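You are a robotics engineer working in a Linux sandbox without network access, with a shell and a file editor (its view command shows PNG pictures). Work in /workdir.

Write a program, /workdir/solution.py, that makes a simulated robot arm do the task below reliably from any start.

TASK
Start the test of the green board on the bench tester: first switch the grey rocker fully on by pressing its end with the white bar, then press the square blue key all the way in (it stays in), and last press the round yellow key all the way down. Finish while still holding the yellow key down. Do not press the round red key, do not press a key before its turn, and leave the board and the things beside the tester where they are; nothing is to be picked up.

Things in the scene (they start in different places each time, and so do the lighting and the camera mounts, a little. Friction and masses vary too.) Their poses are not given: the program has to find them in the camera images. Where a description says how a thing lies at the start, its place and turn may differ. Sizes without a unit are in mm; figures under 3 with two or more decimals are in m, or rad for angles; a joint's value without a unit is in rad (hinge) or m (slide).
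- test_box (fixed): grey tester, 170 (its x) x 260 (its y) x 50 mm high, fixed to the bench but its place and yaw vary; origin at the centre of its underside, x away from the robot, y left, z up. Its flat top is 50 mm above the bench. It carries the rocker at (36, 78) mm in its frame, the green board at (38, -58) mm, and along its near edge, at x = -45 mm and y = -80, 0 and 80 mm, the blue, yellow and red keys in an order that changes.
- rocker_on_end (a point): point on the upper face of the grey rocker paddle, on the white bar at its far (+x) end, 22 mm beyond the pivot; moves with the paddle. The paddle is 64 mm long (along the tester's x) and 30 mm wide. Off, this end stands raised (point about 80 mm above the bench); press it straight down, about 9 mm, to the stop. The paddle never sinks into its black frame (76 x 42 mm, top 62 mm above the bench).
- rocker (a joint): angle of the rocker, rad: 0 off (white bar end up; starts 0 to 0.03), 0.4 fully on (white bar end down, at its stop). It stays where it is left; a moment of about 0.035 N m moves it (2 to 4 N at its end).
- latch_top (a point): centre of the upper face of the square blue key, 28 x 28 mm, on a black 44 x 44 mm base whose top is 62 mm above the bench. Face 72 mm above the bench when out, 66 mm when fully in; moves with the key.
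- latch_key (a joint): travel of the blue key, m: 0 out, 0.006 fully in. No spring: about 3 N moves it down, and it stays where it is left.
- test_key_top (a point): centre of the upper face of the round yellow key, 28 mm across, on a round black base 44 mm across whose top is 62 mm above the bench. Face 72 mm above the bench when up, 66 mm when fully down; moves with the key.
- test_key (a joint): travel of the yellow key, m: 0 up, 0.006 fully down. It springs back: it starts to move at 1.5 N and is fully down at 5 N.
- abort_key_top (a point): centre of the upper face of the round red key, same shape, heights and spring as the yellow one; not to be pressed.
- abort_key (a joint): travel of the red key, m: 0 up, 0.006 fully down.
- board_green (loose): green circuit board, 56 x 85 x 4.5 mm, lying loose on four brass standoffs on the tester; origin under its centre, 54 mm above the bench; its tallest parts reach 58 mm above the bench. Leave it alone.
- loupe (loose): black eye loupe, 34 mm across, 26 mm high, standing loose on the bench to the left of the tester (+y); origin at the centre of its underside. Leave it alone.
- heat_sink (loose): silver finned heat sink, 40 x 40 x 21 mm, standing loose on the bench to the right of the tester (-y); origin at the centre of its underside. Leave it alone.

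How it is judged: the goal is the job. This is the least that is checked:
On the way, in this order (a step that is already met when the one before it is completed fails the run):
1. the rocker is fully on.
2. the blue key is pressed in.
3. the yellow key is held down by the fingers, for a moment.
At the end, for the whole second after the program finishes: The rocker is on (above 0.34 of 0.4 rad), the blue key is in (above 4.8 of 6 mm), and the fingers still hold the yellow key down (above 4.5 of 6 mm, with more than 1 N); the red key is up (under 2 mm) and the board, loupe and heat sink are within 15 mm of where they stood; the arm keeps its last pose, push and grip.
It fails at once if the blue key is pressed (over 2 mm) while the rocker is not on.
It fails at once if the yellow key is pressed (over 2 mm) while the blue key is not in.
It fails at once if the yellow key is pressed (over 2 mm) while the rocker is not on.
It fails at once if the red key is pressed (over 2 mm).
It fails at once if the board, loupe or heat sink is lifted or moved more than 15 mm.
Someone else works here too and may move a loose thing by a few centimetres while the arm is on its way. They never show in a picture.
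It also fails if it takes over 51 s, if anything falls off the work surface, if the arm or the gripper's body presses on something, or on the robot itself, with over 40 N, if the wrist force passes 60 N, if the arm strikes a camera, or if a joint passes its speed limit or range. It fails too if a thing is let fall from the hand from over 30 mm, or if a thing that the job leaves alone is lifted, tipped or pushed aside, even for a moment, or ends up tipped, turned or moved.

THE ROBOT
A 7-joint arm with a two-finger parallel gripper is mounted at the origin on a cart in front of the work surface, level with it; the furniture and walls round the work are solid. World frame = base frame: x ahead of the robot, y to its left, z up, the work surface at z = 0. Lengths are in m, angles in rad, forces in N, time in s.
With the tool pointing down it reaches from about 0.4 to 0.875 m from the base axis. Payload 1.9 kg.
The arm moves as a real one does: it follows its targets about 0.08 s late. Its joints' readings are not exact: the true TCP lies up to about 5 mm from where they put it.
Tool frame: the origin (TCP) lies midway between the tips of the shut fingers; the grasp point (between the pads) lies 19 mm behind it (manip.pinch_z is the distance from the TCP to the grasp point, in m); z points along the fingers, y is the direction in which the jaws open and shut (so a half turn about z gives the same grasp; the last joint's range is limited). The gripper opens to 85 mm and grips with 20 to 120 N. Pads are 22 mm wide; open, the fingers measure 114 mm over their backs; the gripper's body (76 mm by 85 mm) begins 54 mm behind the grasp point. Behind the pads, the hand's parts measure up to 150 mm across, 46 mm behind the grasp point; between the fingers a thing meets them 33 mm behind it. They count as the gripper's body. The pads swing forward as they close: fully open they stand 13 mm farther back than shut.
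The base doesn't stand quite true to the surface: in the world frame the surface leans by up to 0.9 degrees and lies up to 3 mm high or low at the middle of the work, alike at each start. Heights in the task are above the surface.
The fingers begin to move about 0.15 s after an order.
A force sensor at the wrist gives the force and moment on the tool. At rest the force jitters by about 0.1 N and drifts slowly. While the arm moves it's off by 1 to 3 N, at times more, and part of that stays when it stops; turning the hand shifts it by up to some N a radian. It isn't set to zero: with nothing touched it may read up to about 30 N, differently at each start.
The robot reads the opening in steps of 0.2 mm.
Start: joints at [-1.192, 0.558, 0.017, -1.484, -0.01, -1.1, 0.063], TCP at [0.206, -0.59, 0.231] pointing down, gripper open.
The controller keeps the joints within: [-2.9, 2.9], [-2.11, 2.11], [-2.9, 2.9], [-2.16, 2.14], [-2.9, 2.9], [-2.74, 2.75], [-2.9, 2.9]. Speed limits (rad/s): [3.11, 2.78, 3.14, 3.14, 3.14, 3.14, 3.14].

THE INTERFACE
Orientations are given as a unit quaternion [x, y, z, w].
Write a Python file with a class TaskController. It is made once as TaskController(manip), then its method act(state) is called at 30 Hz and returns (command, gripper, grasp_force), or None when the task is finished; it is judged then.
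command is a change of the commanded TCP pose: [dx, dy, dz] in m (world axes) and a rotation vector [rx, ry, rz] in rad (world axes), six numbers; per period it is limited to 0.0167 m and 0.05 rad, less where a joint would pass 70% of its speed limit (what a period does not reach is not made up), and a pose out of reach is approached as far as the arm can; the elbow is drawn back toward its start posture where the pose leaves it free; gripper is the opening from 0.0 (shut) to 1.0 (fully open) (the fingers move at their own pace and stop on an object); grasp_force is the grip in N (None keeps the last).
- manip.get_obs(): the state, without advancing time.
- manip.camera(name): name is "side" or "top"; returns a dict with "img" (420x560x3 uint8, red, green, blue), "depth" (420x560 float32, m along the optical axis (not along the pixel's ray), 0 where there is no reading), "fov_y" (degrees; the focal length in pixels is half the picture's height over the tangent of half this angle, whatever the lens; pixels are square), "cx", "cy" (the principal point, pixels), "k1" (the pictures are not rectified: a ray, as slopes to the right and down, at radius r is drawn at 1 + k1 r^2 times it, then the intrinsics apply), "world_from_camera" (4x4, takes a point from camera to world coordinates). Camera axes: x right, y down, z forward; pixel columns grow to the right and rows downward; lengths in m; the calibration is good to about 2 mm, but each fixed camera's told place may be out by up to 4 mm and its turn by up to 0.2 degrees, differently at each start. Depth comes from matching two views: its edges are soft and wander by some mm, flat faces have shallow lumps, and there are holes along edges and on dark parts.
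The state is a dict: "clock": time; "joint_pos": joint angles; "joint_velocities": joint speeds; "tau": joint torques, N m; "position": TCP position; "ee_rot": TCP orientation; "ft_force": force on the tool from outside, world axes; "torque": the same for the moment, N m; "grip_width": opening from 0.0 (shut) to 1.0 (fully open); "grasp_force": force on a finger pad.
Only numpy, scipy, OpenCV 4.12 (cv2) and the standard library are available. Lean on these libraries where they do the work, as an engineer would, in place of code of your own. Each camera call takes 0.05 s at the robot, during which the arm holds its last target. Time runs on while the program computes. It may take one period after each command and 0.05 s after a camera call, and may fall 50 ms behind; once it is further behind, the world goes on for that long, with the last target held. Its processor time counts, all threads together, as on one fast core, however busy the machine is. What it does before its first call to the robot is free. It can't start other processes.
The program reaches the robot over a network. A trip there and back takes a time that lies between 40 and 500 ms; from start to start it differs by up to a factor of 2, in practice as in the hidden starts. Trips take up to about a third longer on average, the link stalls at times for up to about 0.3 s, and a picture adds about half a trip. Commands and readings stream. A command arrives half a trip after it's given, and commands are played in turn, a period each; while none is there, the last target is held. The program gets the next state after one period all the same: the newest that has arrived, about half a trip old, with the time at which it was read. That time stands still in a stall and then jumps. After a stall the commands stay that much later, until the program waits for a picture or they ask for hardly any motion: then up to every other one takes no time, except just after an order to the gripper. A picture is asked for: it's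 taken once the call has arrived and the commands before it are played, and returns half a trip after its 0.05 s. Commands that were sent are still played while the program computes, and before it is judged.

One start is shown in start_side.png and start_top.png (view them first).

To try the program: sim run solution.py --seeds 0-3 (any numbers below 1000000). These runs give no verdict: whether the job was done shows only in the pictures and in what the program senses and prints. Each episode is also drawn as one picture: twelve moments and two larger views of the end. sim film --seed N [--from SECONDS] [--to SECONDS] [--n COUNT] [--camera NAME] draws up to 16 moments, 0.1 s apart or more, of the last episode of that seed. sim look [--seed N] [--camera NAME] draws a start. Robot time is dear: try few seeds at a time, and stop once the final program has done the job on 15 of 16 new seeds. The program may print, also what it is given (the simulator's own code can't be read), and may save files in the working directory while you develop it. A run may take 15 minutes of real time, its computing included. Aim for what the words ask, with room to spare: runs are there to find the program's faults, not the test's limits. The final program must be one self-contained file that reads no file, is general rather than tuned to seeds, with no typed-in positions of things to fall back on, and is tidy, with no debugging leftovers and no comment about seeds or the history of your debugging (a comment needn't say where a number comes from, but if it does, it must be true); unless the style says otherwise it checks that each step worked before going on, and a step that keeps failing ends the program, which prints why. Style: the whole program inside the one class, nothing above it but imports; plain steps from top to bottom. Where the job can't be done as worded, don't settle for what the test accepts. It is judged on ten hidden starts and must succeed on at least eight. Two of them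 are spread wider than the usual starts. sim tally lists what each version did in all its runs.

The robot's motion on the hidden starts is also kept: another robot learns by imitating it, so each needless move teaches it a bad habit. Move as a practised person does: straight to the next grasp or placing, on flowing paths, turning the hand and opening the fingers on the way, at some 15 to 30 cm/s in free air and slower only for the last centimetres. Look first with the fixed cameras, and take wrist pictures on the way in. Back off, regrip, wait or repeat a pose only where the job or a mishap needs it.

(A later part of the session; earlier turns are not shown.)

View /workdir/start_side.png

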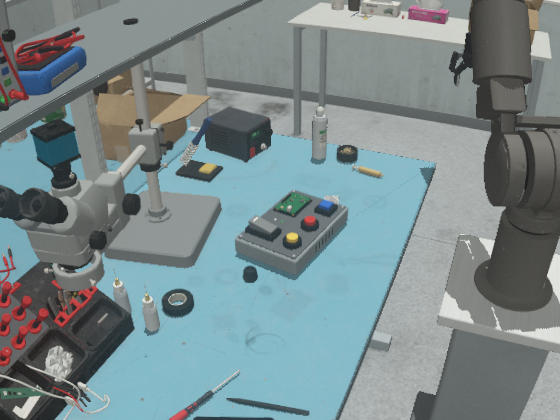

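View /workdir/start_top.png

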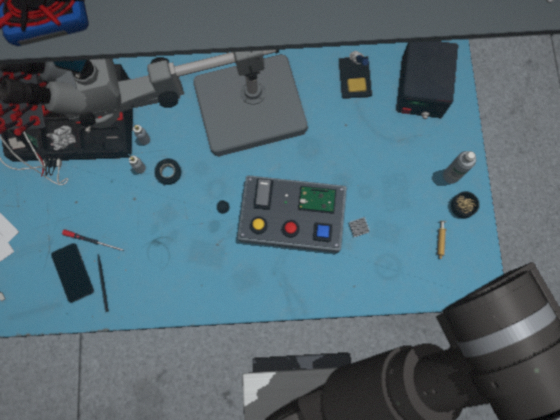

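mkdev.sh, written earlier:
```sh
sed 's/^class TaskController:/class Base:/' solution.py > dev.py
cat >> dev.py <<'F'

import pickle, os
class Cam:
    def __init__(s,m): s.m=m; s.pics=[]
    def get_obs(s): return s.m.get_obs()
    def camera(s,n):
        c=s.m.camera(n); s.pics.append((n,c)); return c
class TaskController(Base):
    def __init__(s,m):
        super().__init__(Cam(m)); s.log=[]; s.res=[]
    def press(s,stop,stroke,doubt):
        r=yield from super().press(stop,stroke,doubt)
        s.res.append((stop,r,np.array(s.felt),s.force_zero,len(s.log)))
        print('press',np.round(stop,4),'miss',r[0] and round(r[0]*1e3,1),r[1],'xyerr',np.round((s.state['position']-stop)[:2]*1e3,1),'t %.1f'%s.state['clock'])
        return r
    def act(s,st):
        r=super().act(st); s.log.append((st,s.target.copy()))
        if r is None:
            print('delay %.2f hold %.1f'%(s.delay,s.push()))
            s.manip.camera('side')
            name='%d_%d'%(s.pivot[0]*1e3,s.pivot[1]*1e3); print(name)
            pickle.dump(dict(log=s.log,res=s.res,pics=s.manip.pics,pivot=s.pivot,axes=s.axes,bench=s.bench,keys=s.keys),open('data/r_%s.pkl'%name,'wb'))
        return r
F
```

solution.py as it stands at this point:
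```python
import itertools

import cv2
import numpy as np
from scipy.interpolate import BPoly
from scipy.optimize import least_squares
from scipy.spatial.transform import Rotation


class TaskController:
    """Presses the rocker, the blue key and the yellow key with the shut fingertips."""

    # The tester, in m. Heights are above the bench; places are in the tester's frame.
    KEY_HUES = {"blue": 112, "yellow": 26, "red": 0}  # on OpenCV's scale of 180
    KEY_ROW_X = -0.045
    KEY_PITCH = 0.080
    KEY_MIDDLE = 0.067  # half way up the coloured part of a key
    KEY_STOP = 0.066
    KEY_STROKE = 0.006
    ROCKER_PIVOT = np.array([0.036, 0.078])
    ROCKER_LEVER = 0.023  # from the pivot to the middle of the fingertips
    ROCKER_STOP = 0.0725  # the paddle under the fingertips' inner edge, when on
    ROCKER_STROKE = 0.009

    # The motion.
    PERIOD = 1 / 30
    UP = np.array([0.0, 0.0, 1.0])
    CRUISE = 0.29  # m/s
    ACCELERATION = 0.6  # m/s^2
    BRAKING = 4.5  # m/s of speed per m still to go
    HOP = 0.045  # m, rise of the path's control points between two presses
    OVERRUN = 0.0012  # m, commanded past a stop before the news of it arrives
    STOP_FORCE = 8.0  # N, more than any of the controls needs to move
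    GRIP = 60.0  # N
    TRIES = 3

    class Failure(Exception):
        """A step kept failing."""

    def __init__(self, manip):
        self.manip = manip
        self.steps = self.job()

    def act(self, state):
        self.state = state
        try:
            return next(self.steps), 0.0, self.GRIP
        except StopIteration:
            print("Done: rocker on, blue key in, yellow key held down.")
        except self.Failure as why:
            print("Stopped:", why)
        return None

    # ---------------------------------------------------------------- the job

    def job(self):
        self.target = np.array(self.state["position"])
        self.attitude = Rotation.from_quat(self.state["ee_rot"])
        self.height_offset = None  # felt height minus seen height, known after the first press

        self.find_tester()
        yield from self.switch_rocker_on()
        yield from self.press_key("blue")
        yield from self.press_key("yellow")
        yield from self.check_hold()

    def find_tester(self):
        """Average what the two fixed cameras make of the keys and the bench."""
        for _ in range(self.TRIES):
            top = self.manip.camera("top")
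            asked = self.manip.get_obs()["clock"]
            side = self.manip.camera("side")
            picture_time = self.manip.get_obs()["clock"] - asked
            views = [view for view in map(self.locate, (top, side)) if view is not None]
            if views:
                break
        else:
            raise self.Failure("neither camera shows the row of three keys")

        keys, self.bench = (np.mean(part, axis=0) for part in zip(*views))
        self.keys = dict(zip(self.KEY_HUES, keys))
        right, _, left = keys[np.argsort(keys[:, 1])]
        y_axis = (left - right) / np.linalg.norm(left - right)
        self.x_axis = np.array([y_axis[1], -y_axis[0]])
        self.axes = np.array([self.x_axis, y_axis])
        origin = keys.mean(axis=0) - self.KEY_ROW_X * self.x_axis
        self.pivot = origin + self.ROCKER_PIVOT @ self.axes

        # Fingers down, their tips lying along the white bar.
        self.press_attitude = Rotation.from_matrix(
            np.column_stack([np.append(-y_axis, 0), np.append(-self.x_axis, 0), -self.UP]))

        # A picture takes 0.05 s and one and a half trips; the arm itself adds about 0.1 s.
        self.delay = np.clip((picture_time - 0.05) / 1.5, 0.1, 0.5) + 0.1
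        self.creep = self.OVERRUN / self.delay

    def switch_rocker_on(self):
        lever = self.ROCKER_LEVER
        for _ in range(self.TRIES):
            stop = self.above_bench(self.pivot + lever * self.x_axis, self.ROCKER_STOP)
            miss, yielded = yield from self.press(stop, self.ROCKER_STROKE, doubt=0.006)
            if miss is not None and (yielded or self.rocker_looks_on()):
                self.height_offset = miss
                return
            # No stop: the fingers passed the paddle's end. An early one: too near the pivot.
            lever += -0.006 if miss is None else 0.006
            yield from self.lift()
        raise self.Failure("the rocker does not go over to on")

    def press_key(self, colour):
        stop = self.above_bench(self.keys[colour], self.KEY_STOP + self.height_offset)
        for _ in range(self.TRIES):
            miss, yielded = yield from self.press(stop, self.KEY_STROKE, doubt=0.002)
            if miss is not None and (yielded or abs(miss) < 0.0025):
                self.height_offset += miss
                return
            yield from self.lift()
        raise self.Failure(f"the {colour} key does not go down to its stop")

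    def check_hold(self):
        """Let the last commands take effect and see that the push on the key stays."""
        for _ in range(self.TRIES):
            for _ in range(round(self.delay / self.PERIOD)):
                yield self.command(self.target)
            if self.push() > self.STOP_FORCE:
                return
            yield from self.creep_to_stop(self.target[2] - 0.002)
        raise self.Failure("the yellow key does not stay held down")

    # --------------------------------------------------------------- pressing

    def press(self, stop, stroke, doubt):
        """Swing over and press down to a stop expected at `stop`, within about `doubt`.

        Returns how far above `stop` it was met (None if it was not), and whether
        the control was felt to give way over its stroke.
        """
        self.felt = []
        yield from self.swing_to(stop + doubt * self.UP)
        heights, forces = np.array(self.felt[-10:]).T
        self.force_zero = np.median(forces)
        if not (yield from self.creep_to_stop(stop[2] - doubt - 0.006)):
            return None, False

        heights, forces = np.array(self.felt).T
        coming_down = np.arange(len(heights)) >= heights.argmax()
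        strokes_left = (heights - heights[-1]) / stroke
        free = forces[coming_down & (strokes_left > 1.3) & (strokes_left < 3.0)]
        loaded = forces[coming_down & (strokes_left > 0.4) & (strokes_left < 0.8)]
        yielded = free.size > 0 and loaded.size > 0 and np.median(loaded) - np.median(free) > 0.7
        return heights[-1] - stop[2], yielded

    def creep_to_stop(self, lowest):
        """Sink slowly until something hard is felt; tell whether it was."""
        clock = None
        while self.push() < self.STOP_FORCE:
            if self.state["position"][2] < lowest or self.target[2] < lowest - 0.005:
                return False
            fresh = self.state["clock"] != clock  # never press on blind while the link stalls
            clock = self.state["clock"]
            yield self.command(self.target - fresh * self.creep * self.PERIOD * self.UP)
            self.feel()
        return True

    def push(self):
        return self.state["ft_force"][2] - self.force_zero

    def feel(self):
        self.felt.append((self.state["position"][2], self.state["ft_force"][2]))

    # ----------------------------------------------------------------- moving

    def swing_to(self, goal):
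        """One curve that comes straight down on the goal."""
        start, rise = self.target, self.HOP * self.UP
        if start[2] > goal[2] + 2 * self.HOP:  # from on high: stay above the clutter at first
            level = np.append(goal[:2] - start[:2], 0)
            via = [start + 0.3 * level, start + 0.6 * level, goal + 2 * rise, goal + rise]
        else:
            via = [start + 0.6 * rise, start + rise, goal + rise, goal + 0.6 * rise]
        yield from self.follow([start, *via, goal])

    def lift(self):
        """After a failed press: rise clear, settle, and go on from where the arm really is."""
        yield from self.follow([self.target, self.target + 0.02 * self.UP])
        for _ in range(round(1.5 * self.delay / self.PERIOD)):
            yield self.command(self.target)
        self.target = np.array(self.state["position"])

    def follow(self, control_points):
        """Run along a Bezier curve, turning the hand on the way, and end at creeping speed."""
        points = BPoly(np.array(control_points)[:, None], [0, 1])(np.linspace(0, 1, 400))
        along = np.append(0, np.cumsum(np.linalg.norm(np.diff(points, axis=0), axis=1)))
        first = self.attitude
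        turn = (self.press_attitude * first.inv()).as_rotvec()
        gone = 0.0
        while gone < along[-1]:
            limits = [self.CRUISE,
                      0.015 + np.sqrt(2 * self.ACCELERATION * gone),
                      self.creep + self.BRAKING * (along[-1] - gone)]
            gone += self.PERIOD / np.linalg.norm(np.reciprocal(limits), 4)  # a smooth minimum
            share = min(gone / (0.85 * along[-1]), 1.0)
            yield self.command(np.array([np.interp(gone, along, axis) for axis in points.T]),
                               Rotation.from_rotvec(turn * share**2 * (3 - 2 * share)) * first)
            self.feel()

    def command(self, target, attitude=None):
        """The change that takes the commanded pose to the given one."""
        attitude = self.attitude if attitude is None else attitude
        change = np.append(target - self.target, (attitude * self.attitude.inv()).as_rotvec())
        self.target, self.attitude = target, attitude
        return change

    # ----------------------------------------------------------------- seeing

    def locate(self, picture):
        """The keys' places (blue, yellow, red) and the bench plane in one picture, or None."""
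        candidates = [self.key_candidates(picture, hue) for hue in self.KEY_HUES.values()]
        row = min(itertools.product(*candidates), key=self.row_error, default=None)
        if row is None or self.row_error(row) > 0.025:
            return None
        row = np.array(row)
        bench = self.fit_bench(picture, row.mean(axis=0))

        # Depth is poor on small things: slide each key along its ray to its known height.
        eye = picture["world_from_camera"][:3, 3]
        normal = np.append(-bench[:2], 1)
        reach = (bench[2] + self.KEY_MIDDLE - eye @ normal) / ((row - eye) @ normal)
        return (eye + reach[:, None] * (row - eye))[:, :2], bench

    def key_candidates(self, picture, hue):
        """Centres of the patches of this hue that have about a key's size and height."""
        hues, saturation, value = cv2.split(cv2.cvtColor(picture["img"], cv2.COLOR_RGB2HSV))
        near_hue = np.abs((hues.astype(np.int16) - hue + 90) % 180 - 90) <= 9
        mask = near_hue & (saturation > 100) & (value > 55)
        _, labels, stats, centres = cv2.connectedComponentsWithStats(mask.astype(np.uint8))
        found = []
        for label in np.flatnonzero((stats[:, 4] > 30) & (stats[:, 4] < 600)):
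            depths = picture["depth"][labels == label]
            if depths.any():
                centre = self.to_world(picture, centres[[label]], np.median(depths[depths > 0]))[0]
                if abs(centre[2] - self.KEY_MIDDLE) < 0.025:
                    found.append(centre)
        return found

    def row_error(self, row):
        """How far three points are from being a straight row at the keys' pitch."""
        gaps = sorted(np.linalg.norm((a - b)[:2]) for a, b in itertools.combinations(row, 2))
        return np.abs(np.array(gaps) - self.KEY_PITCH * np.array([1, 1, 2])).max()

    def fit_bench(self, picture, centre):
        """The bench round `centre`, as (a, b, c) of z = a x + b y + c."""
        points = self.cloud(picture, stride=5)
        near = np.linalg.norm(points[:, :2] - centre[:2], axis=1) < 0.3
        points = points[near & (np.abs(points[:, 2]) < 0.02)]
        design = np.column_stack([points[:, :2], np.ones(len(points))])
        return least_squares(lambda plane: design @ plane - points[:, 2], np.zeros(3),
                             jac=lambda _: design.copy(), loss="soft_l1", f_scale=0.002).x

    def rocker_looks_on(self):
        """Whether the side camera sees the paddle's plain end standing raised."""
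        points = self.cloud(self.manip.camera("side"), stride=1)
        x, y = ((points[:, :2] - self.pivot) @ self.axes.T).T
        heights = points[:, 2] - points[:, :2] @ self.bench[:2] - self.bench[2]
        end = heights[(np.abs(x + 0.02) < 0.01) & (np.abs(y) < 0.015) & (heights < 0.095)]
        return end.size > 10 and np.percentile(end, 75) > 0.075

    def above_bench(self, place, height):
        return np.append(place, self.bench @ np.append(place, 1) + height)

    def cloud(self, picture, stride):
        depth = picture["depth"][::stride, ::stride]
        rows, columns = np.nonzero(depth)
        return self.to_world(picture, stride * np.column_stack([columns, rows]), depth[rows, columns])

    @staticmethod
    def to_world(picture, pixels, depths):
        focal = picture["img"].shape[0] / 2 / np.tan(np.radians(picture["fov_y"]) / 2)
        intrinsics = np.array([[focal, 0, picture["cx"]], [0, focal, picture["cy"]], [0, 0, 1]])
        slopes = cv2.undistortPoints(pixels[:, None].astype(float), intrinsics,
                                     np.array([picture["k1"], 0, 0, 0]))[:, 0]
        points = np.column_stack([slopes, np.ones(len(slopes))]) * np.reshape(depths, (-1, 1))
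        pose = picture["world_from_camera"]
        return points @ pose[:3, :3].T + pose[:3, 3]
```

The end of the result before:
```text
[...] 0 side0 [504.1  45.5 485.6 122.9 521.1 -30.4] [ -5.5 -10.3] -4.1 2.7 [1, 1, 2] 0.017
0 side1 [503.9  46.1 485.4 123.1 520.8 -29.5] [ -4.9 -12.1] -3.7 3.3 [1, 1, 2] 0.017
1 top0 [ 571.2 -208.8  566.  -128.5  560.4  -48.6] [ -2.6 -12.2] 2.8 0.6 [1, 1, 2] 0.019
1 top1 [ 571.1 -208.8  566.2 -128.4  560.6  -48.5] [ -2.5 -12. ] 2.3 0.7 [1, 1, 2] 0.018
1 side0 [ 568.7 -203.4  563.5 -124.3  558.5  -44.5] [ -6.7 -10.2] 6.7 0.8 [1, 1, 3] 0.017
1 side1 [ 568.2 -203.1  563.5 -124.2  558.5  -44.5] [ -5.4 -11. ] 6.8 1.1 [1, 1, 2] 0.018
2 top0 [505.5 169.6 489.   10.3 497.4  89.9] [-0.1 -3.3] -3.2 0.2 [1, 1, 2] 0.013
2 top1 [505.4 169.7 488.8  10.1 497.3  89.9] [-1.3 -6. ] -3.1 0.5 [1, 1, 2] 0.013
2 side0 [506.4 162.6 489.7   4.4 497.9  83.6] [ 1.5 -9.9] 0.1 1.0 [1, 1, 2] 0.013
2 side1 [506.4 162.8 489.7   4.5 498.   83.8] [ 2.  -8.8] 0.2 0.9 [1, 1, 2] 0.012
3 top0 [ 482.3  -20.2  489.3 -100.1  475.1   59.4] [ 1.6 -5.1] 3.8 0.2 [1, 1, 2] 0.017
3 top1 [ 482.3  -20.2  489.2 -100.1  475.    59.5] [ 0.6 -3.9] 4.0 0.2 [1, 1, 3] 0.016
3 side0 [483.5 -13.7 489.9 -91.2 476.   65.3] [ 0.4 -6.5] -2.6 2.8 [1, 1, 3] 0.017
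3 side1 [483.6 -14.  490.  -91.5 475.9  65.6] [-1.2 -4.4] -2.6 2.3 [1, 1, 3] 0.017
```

```bash
cd /workdir; sim run dev.py --seeds 0-3
cat > an.py <<'E'
import numpy as np, pickle, glob, cv2, sys, os
from solution import TaskController as T
fs=sorted(glob.glob('data/r_*.pkl'),key=os.path.getmtime)[-int(sys.argv[1]):]
rows=[];crops=[]
for f in fs:
    d=pickle.load(open(f,'rb')); row=[]
    for stop,r,felt,f0,n in d['res'][:3]:
        im=np.full((230,500,3),255,'u1'); z,F=felt.T; k=np.arange(len(z))>=z.argmax()
        X=lambda h:int(470-h*1e3*15); Y=lambda v:int(180-v*18)
        for h in range(0,31,3): cv2.line(im,(X(h/1e3),0),(X(h/1e3),230),(220,)*3); cv2.putText(im,str(h),(X(h/1e3),225),0,.35,(0,0,0))
        for v in range(-2,10): cv2.line(im,(0,Y(v)),(500,Y(v)),(220 if v else 100,)*3)
        for a,b in zip(z[k]-z[-1],F[k]-f0): cv2.circle(im,(X(a),Y(b)),2,(200,0,0),-1)
        pk=max(s['ft_force'][2] for s,_ in d['log'][n:n+20])-f0
        cv2.putText(im,'%s %s pk %.0f'%(f[7:-4],r[1],pk),(5,15),0,.5,(0,0,200)); row.append(im)
    t=T(None); t.pivot,t.axes,t.bench=d['pivot'],d['axes'],d['bench']; o=[]
    for n,c in d['pics']:
        if n!='side': continue
        P=t.cloud(c,1); x,y=((P[:,:2]-t.pivot)@t.axes.T).T; h=P[:,2]-P[:,:2]@t.bench[:2]-t.bench[2]
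        o.append([round(1e3*np.percentile(h[(abs(x-x0)<.01)&(abs(y)<.015)&(h<.095)],75),1) for x0 in(-.02,.02)])
    print(f,np.array(o).tolist())
    ctr=np.r_[d['pivot']+np.array([-.036,-.078])@d['axes'],.06]; W=np.linalg.inv(c['world_from_camera']); q=W[:3,:3]@ctr+W[:3,3]
    u,v=(q[:2]/q[2]*558+[c['cx'],c['cy']]).astype(int)
    crops.append(cv2.resize(c['img'][v-50:v+45,u-62:u+63,::-1],(500,380),interpolation=cv2.INTER_CUBIC))
    while len(row)<3: row.append(row[0]*0)
    rows.append(np.hstack(row))
cv2.imwrite('v.png',np.vstack(rows))
while len(crops)%4: crops.append(crops[0]*0)
cv2.imwrite('e.png',np.vstack([np.hstack(crops[i:i+4]) for i in range(0,len(crops),4)]))
E
python3 an.py 4
```

View /workdir/v.png

View /workdir/e.png

```text
seed 0: ran (11.72 s)
  peaks (forces smoothed over 0.04 s; joint_speed as a share of its limit): {'wrist_N': 26.41, 'joint_speed': 0.22}
  printed:
    press [0.5905 0.1423 0.0697] miss 5.2 True xyerr [ 0.9 -1. ] t 5.2
    press [0.507  0.0428 0.0695] miss -0.6 True xyerr [-0.7 -0.9] t 7.6
    press [0.4887 0.1203 0.0683] miss 0.1 True xyerr [ 0.5 -0.7] t 9.8
    Done: rocker on, blue key in, yellow key held down.
    delay 0.25 hold 27.0
    568_137
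seed 1: ran (13.93 s)
  peaks (forces smoothed over 0.04 s; joint_speed as a share of its limit): {'wrist_N': 26.76, 'joint_speed': 0.27}
  printed:
    press [0.6092 0.1535 0.0706] miss 4.5 True xyerr [ 0.7 -0.3] t 6.0
    press [0.506  0.1661 0.0684] miss -0.4 True xyerr [-0.1 -0.3] t 8.9
    press [0.4894 0.0074 0.069 ] miss 0.2 True xyerr [-0.1 -1.8] t 11.7
    Done: rocker on, blue key in, yellow key held down.
    delay 0.36 hold 26.4
    586_155
seed 2: ran (13.59 s)
  peaks (forces smoothed over 0.04 s; joint_speed as a share of its limit): {'wrist_N': 29.61, 'joint_speed': 0.24}
  printed:
    press [0.5794 0.0701 0.0727] miss 2.2 True xyerr [ 0.2 -0.4] t 6.3
    press [ 0.4829 -0.0169  0.0688] miss 0.6 True xyerr [-0.6 -1.5] t 8.8
    press [ 0.4896 -0.0957  0.0698] miss 0.2 True xyerr [ 1.5 -0.4] t 11.4
    Done: rocker on, blue key in, yellow key held down.
    delay 0.34 hold 27.2
    556_68
seed 3: ran (14.54 s)
  peaks (forces smoothed over 0.04 s; joint_speed as a share of its limit): {'wrist_N': 22.19, 'joint_speed': 0.22}
  printed:
    press [ 0.6634 -0.0417  0.0758] miss 0.7 True xyerr [ 0.8 -0.8] t 6.5
    press [ 0.5699 -0.2061  0.0724] miss -1.4 True xyerr [ 0.1 -0.5] t 9.8
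    press [ 0.5648 -0.1264  0.07  ] miss 0.2 True xyerr [ 0.2 -0.8] t 12.4
    Done: rocker on, blue key in, yellow key held down.
    delay 0.33 hold 21.9
    640_-43
seed 0 drawn, picture: /workdir/pics/film_9_0.png
seed 1 drawn, picture: /workdir/pics/film_9_1.png
seed 2 drawn, picture: /workdir/pics/film_9_2.png
seed 3 drawn, picture: /workdir/pics/film_9_3.png
4 run
data/r_568_137.pkl [[71.3, 77.8], [76.1, 71.9]]
data/r_556_68.pkl [[70.0, 79.8], [76.7, 76.6]]
data/r_586_155.pkl [[68.0, 76.8], [77.5, 71.7]]
data/r_640_-43.pkl [[71.6, 77.2], [75.1, 69.1]]
```

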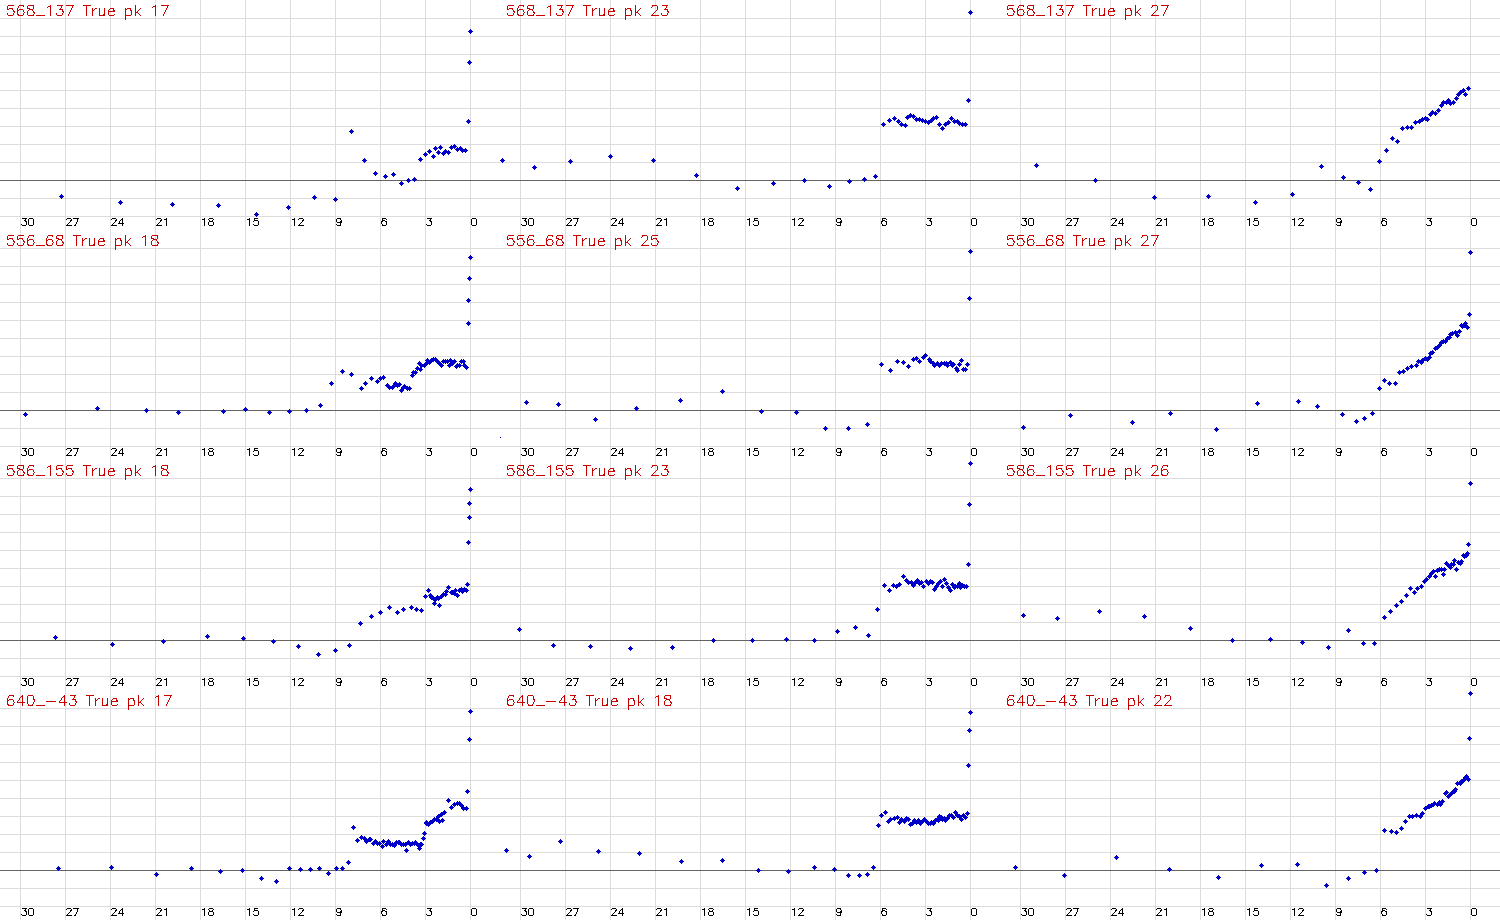

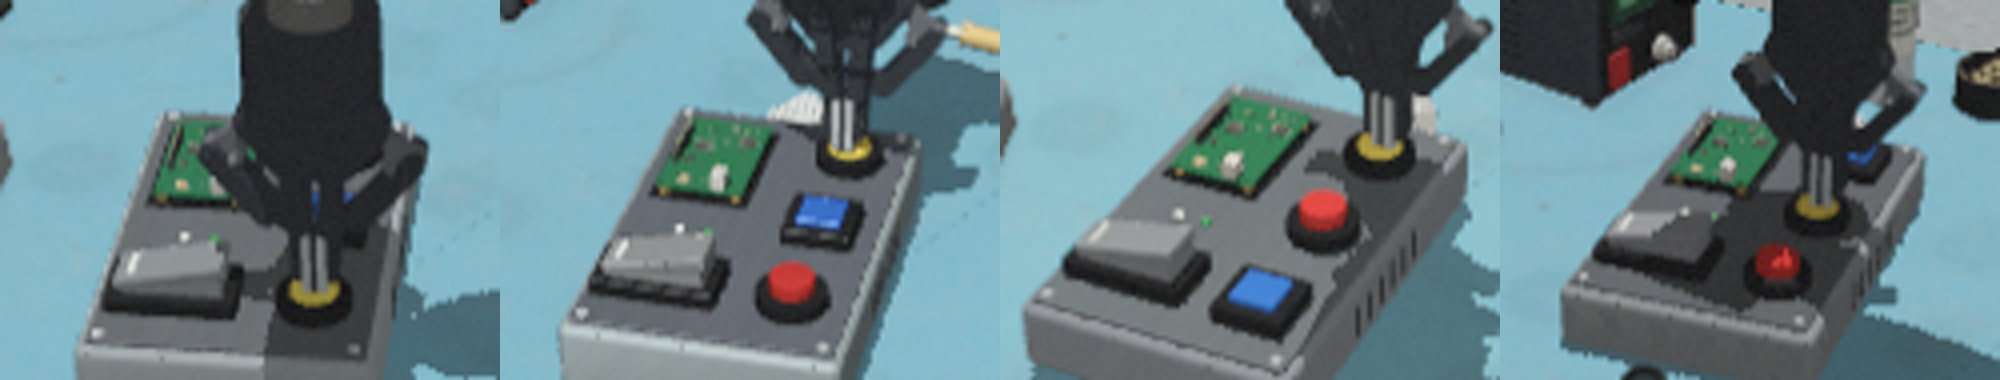

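```bash
cd /workdir; python3 - <<'E'
s=open('solution.py').read()
def rep(a,b):
    global s
    assert s.count(a)==1,a
    s=s.replace(a,b)
def between(a,b,new):
    global s
    i=s.index(a); j=s.index(b,i); s=s[:i]+new+s[j:]
rep('"blue": 112','"blue": 110')
rep('OVERRUN = 0.0012','OVERRUN = 0.0011')
rep('''        self.height_offset = None  # felt height minus seen height, known after the first press
''','''        self.height_offset = 0.0  # felt height minus seen height, learnt at each press
''')
rep('''        self.axes = np.array([self.x_axis, y_axis])
''','')
rep('self.ROCKER_PIVOT @ self.axes','self.ROCKER_PIVOT @ np.array([self.x_axis, y_axis])')
between('    def switch_rocker_on','    def check_hold','''    def switch_rocker_on(self):
        """On means: it gave way down to a stop, or it is firm at two points along its end."""
        lever, was_firm = self.ROCKER_LEVER, False
        for _ in range(self.TRIES):
            stop = self.above_bench(self.pivot + lever * self.x_axis, self.ROCKER_STOP)
            miss, gave_way = yield from self.press(stop, self.ROCKER_STROKE, doubt=0.0085)
            firm = miss is not None and miss > -0.005  # any lower is the frame, not the paddle
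            if gave_way or (firm and was_firm):
                self.height_offset += miss
                return
            lever += 0.005 if firm else -0.008
            was_firm = firm
            yield from self.lift()
        raise self.Failure("the rocker does not go over to on")

    def press_key(self, colour):
        """Down means: it gave way down to a stop, or the stop is at a pressed key's height."""
        stop = self.above_bench(self.keys[colour], self.KEY_STOP + self.height_offset)
        for _ in range(self.TRIES):
            miss, gave_way = yield from self.press(stop, self.KEY_STROKE, doubt=0.0025)
            if gave_way or (miss is not None and abs(miss) < 0.002):
                self.height_offset += miss
                return
            yield from self.lift()
        raise self.Failure(f"the {colour} key does not go down to its stop")

''')
between('        self.felt = []','    def creep_to_stop','''        self.felt = []
        yield from self.swing_to(stop + doubt * self.UP)
        clear = [force for height, force in self.felt if height > stop[2] + doubt + stroke]
        self.force_zero = np.median(clear[-8:])
        if not (yield from self.creep_to_stop(lowest=stop[2] - doubt - 0.003)):
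            return None, False

        heights, forces = np.array(self.felt).T
        coming_down = np.arange(len(heights)) >= heights.argmax()
        strokes_left = (heights - heights[-1]) / stroke
        free = forces[coming_down & (strokes_left > 1.15)][-6:]
        loaded = forces[coming_down & (strokes_left > 0.4) & (strokes_left < 0.8)]
        gave_way = free.size > 0 and loaded.size > 0 and np.median(loaded) - np.median(free) > 0.6
        return heights[-1] - stop[2], gave_way

''')
between('        start, rise = self.target','    def follow','''        start = self.target
        across = np.append(goal[:2] - start[:2], 0)
        rise = min(self.HOP, 0.6 * np.linalg.norm(across)) * self.UP
        if start[2] > goal[2] + 2 * self.HOP:  # from on high: stay above the clutter at first
            via = [start + 0.3 * across, start + 0.6 * across, goal + 2 * rise, goal + rise]
        else:
            via = [start + 0.6 * rise, start + rise, goal + rise, goal + 0.6 * rise]
        yield from self.follow([start, *via, goal])

    def lift(self):
        """After a doubtful press: rise clear, settle, and go on from where the arm really is."""
        yield from self.follow([self.target, self.target + self.HOP * self.UP])
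        yield from self.hold(1.5 * self.delay)
        self.target = np.array(self.state["position"])

    def hold(self, seconds):
        for _ in range(round(seconds / self.PERIOD)):
            yield self.command(self.target)

''')
rep('''            for _ in range(round(self.delay / self.PERIOD)):
                yield self.command(self.target)
''','''            yield from self.hold(self.delay)
''')
rep('self.creep_to_stop(self.target[2] - 0.002)','self.creep_to_stop(lowest=self.target[2] - 0.002)')
between('    def rocker_looks_on','    def above_bench','')
between('    def cloud','    @staticmethod','')
rep('''        points = self.cloud(picture, stride=5)
''','''        pixels = 5 * np.argwhere(picture["depth"][::5, ::5])[:, ::-1]
        points = self.to_world(picture, pixels, picture["depth"][pixels[:, 1], pixels[:, 0]])
''')
rep('''    def push(self):
''','''    def push(self):
        """The upward force on the fingers, in N."""
''')
rep('''    def feel(self):
''','''    def feel(self):
        """Note the height and the raw upward force."""
''')
rep('''    def to_world(picture, pixels, depths):
''','''    def to_world(picture, pixels, depths):
        """World points for pixels given as (column, row)."""
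''')
open('solution.py','w').write(s)
a=open('an.py').read()
i=a.index('    t=T(None)'); j=a.index('    ctr=')
a=a[:i]+'''    c=d['pics'][-1][1]
    P=np.array([s['position'] for s,_ in d['log']]); tt=np.array([s['clock'] for s,_ in d['log']]); C=np.array([p for _,p in d['log']]); Q=np.array([s['joint_pos'] for s,_ in d['log']])
    red=np.linalg.norm(P[:,:2]-d['keys']['red'],axis=1)<.03
    print(f,'vmax %.2f'%(np.linalg.norm(np.diff(C,axis=0),axis=1).max()*30),'stall %.2f'%np.diff(tt)[2:].max(),'over red',P[red,2].min().round(3) if red.any() else None,'q4 %.2f q7 %.2f'%(Q[:,3].min(),Q[:,6].max()),'yaw %.0f'%np.degrees(np.arctan2(*d['axes'][0][::-1])))
'''+a[j:]
open('an.py','w').write(a)
E
sed -i 's/axes=s.axes/axes=np.array([s.x_axis,[-s.x_axis[1],s.x_axis[0]]])/' mkdev.sh; bash mkdev.sh
# fault injection: pretend the first rocker press and first blue press were not felt
sed 's/^        s.res.append((stop,r/        if len(s.res)==0: r=(r[0],False)\n        if len(s.res)==2: r=(None,False)\n&/' dev.py > fault.py
sim run fault.py --seeds 4; sim run dev.py --seeds 5-8; python3 an.py 4
```

View /workdir/v.png

View /workdir/e.png

```text
seed 4: ran (22.25 s)
  peaks (forces smoothed over 0.04 s; joint_speed as a share of its limit): {'wrist_N': 21.58, 'joint_speed': 0.24}
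  printed:
    press [0.6435 0.0254 0.0702] miss 6.2 False xyerr [ 0.5 -0.1] t 6.0
    press [0.6485 0.0253 0.0702] miss 5.2 False xyerr [ 0.2 -0.6] t 10.2
    press [0.5395 0.0275 0.0694] miss None False xyerr [-0.1  0. ] t 13.0
    press [0.5395 0.0275 0.0694] miss -0.4 False xyerr [ 0.2 -0.2] t 16.9
    press [ 0.5388 -0.1318  0.0705] miss -0.2 True xyerr [ 1.7 -0.5] t 20.0
    Done: rocker on, blue key in, yellow key held down.
    delay 0.36 hold 22.3
    620_25
seed 4 drawn, picture: /workdir/pics/film_10_4.png
1 run
seed 5: ran (15.24 s)
  peaks (forces smoothed over 0.04 s; joint_speed as a share of its limit): {'wrist_N': 21.86, 'joint_speed': 0.31}
  printed:
    press [0.6263 0.0411 0.0734] miss 2.4 True xyerr [ 0.4 -0.6] t 7.1
    press [0.5004 0.0091 0.0697] miss -0.6 True xyerr [-0.2 -0.4] t 10.2
    press [0.531  0.0832 0.0686] miss -0.0 True xyerr [ 0.7 -0.1] t 13.1
    Done: rocker on, blue key in, yellow key held down.
    delay 0.34 hold 22.0
    605_49
seed 6: ran (13.41 s)
  peaks (forces smoothed over 0.04 s; joint_speed as a share of its limit): {'wrist_N': 25.61, 'joint_speed': 0.23}
  printed:
    press [0.5502 0.009  0.0725] miss 3.6 True xyerr [ 0.5 -0.4] t 6.0
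    press [ 0.4578 -0.0826  0.0703] miss -0.4 True xyerr [-0.8 -0.3] t 8.8
    press [ 0.4681 -0.1614  0.0705] miss 0.1 True xyerr [ 1.8 -0.6] t 11.4
    Done: rocker on, blue key in, yellow key held down.
    delay 0.29 hold 24.9
    527_5
seed 7: ran (15.17 s)
  peaks (forces smoothed over 0.04 s; joint_speed as a share of its limit): {'wrist_N': 28.12, 'joint_speed': 0.27}
  printed:
    press [0.5457 0.2511 0.0733] miss 0.7 True xyerr [ 0.4 -0.3] t 7.6
    press [0.4474 0.0895 0.0687] miss -0.1 True xyerr [-1.  -0.7] t 10.5
    press [0.4443 0.1695 0.0679] miss 0.1 True xyerr [0.3 0.3] t 13.1
    Done: rocker on, blue key in, yellow key held down.
    delay 0.30 hold 27.8
    522_250
seed 8: ran (14.0 s)
  peaks (forces smoothed over 0.04 s; joint_speed as a share of its limit): {'wrist_N': 29.36, 'joint_speed': 0.28}
  printed:
    press [0.5526 0.0691 0.0766] miss -0.8 True xyerr [ 0.6 -0.3] t 6.9
    press [0.44   0.0048 0.0702] miss -1.0 True xyerr [-0.1 -0.8] t 9.7
    press [ 0.4296 -0.0744  0.0699] miss -0.0 True xyerr [ 0.2 -0.4] t 12.1
    Done: rocker on, blue key in, yellow key held down.
    delay 0.26 hold 28.3
    529_71
seed 5 drawn, picture: /workdir/pics/film_14_5.png
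seed 6 drawn, picture: /workdir/pics/film_14_6.png
seed 7 drawn, picture: /workdir/pics/film_14_7.png
seed 8 drawn, picture: /workdir/pics/film_14_8.png
4 run
data/r_522_250.pkl vmax 0.29 stall 0.03 over red None q4 -2.07 q7 2.08 yaw 2
data/r_605_49.pkl vmax 0.29 stall 0.03 over red None q4 -1.95 q7 2.13 yaw -23
data/r_527_5.pkl vmax 0.29 stall 0.03 over red None q4 -2.05 q7 1.53 yaw 8
data/r_529_71.pkl vmax 0.29 stall 0.03 over red None q4 -2.11 q7 1.88 yaw -7
```

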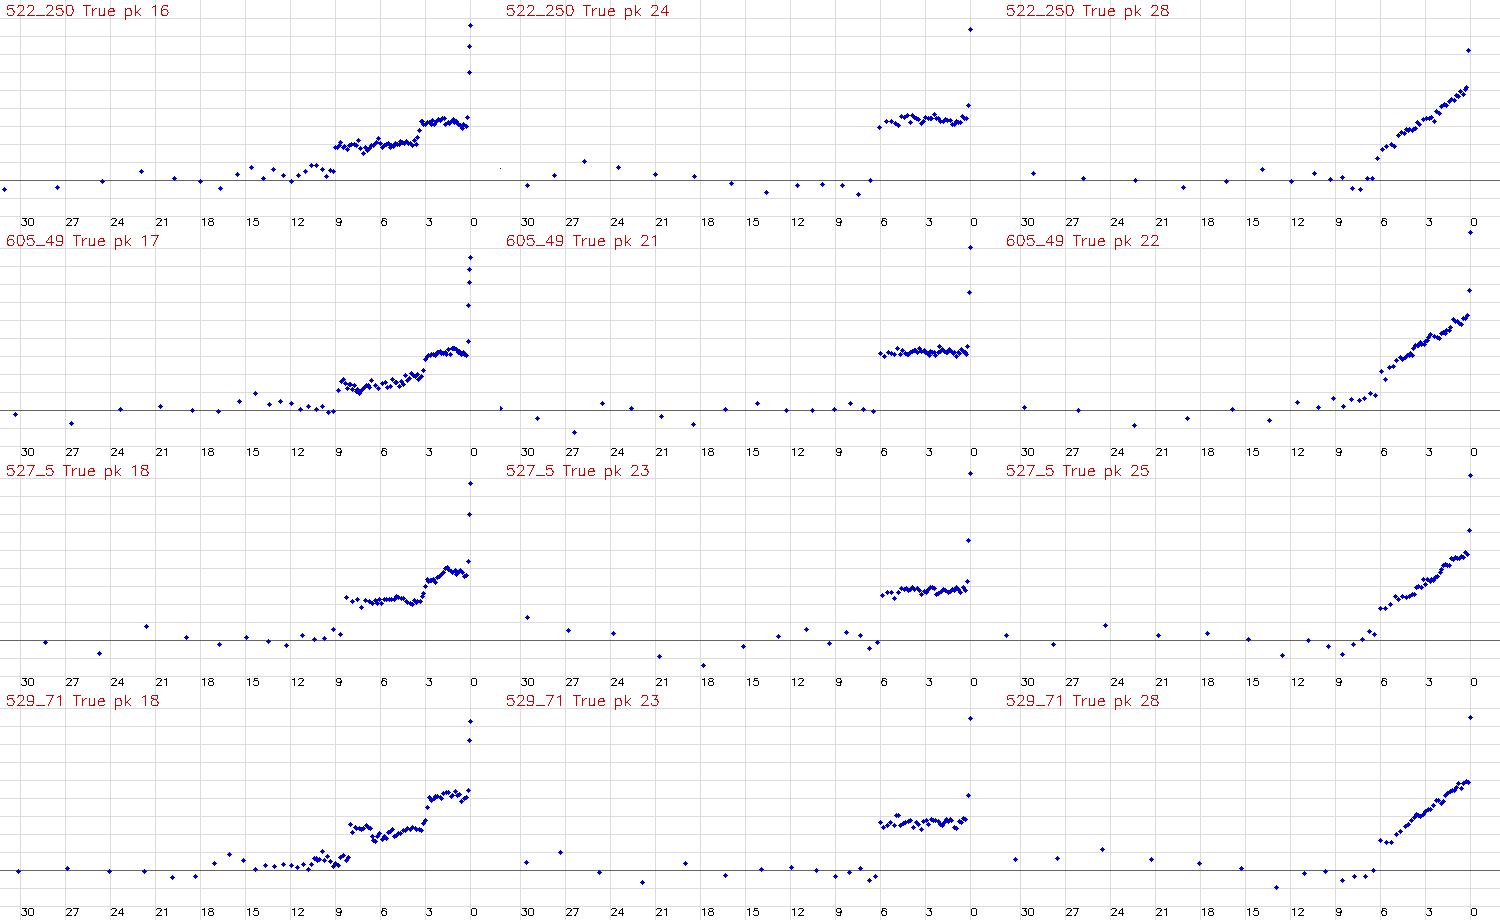

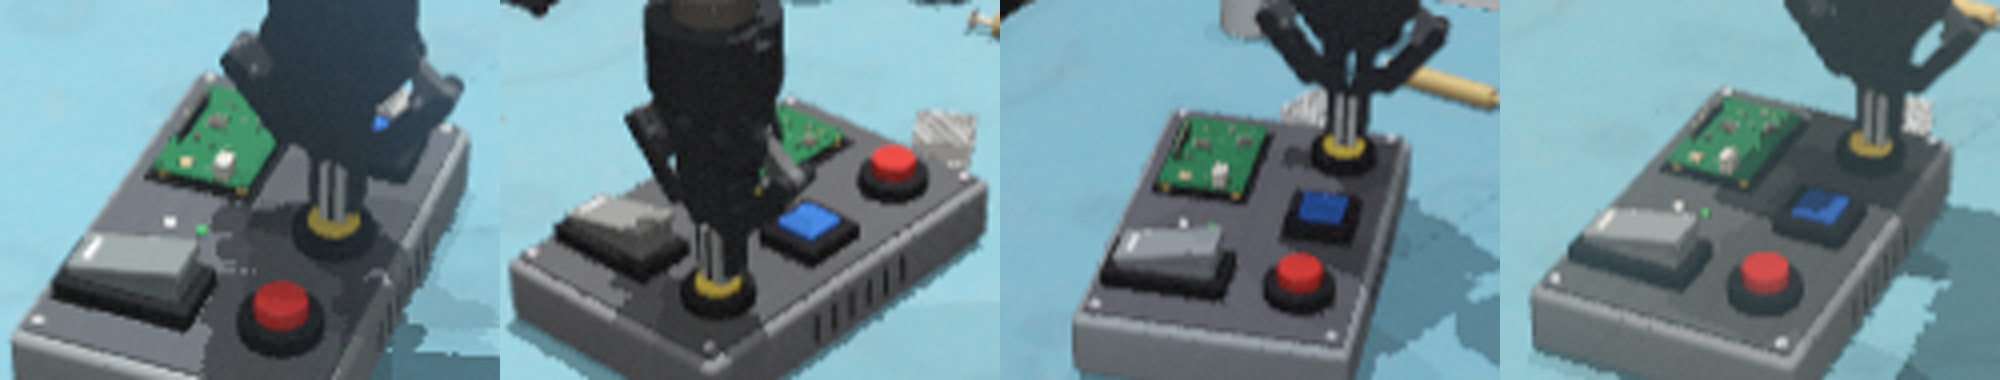

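```bash
cd /workdir; python3 - <<'E'
s=open('solution.py').read()
def rep(a,b):
    global s
    assert s.count(a)==1,a
    s=s.replace(a,b)
rep('''    OVERRUN =''','''    NEAREST_WRIST = 0.43  # m from the base axis; any nearer strains the elbow's range
    HAND_LENGTH = 0.27  # m, roughly, from the wrist to the fingertips
    OVERRUN =''')
rep('self.press_attitude = Rotation','self.upright = Rotation')
rep('''        yield from self.follow([start, *via, goal])
''','''        yield from self.follow([start, *via, goal], self.attitude_at(goal))

    def attitude_at(self, goal):
        """Upright, or with the wrist leaning outward where the goal is very near the base."""
        radius = np.linalg.norm(goal[:2])
        lean = max(0.0, self.NEAREST_WRIST - radius) / self.HAND_LENGTH
        return Rotation.from_rotvec(lean * np.cross(self.UP, goal) / radius) * self.upright
''')
rep('self.target + self.HOP * self.UP])','self.target + self.HOP * self.UP], self.attitude)')
rep('def follow(self, control_points):','def follow(self, control_points, attitude):')
rep('(self.press_attitude * first','(attitude * first')
open('solution.py','w').write(s)
E
bash mkdev.sh; sed 's/NEAREST_WRIST = 0.43/NEAREST_WRIST = 0.48/' dev.py > fault.py; sim run fault.py --seeds 8; python3 an.py 1; ls -t pics | head -1; cp pics/$(ls -t pics | head -1) f.png
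```

View /workdir/f.png

```text
seed 8: ran (13.9 s)
  peaks (forces smoothed over 0.04 s; joint_speed as a share of its limit): {'wrist_N': 22.81, 'joint_speed': 0.28}
  printed:
    press [0.5526 0.0691 0.0766] miss -0.8 True xyerr [ 0.6 -0.3] t 6.9
    press [0.44   0.0048 0.0702] miss -0.4 True xyerr [ 0.3 -0.8] t 9.6
    press [ 0.4296 -0.0744  0.0704] miss 0.1 True xyerr [ 0.1 -0.6] t 12.0
    Done: rocker on, blue key in, yellow key held down.
    delay 0.26 hold 22.3
    529_71
seed 8 drawn, picture: /workdir/pics/film_15_8.png
1 run
data/r_529_71.pkl vmax 0.29 stall 0.03 over red None q4 -1.99 q7 1.88 yaw -7
film_15_8.png
```

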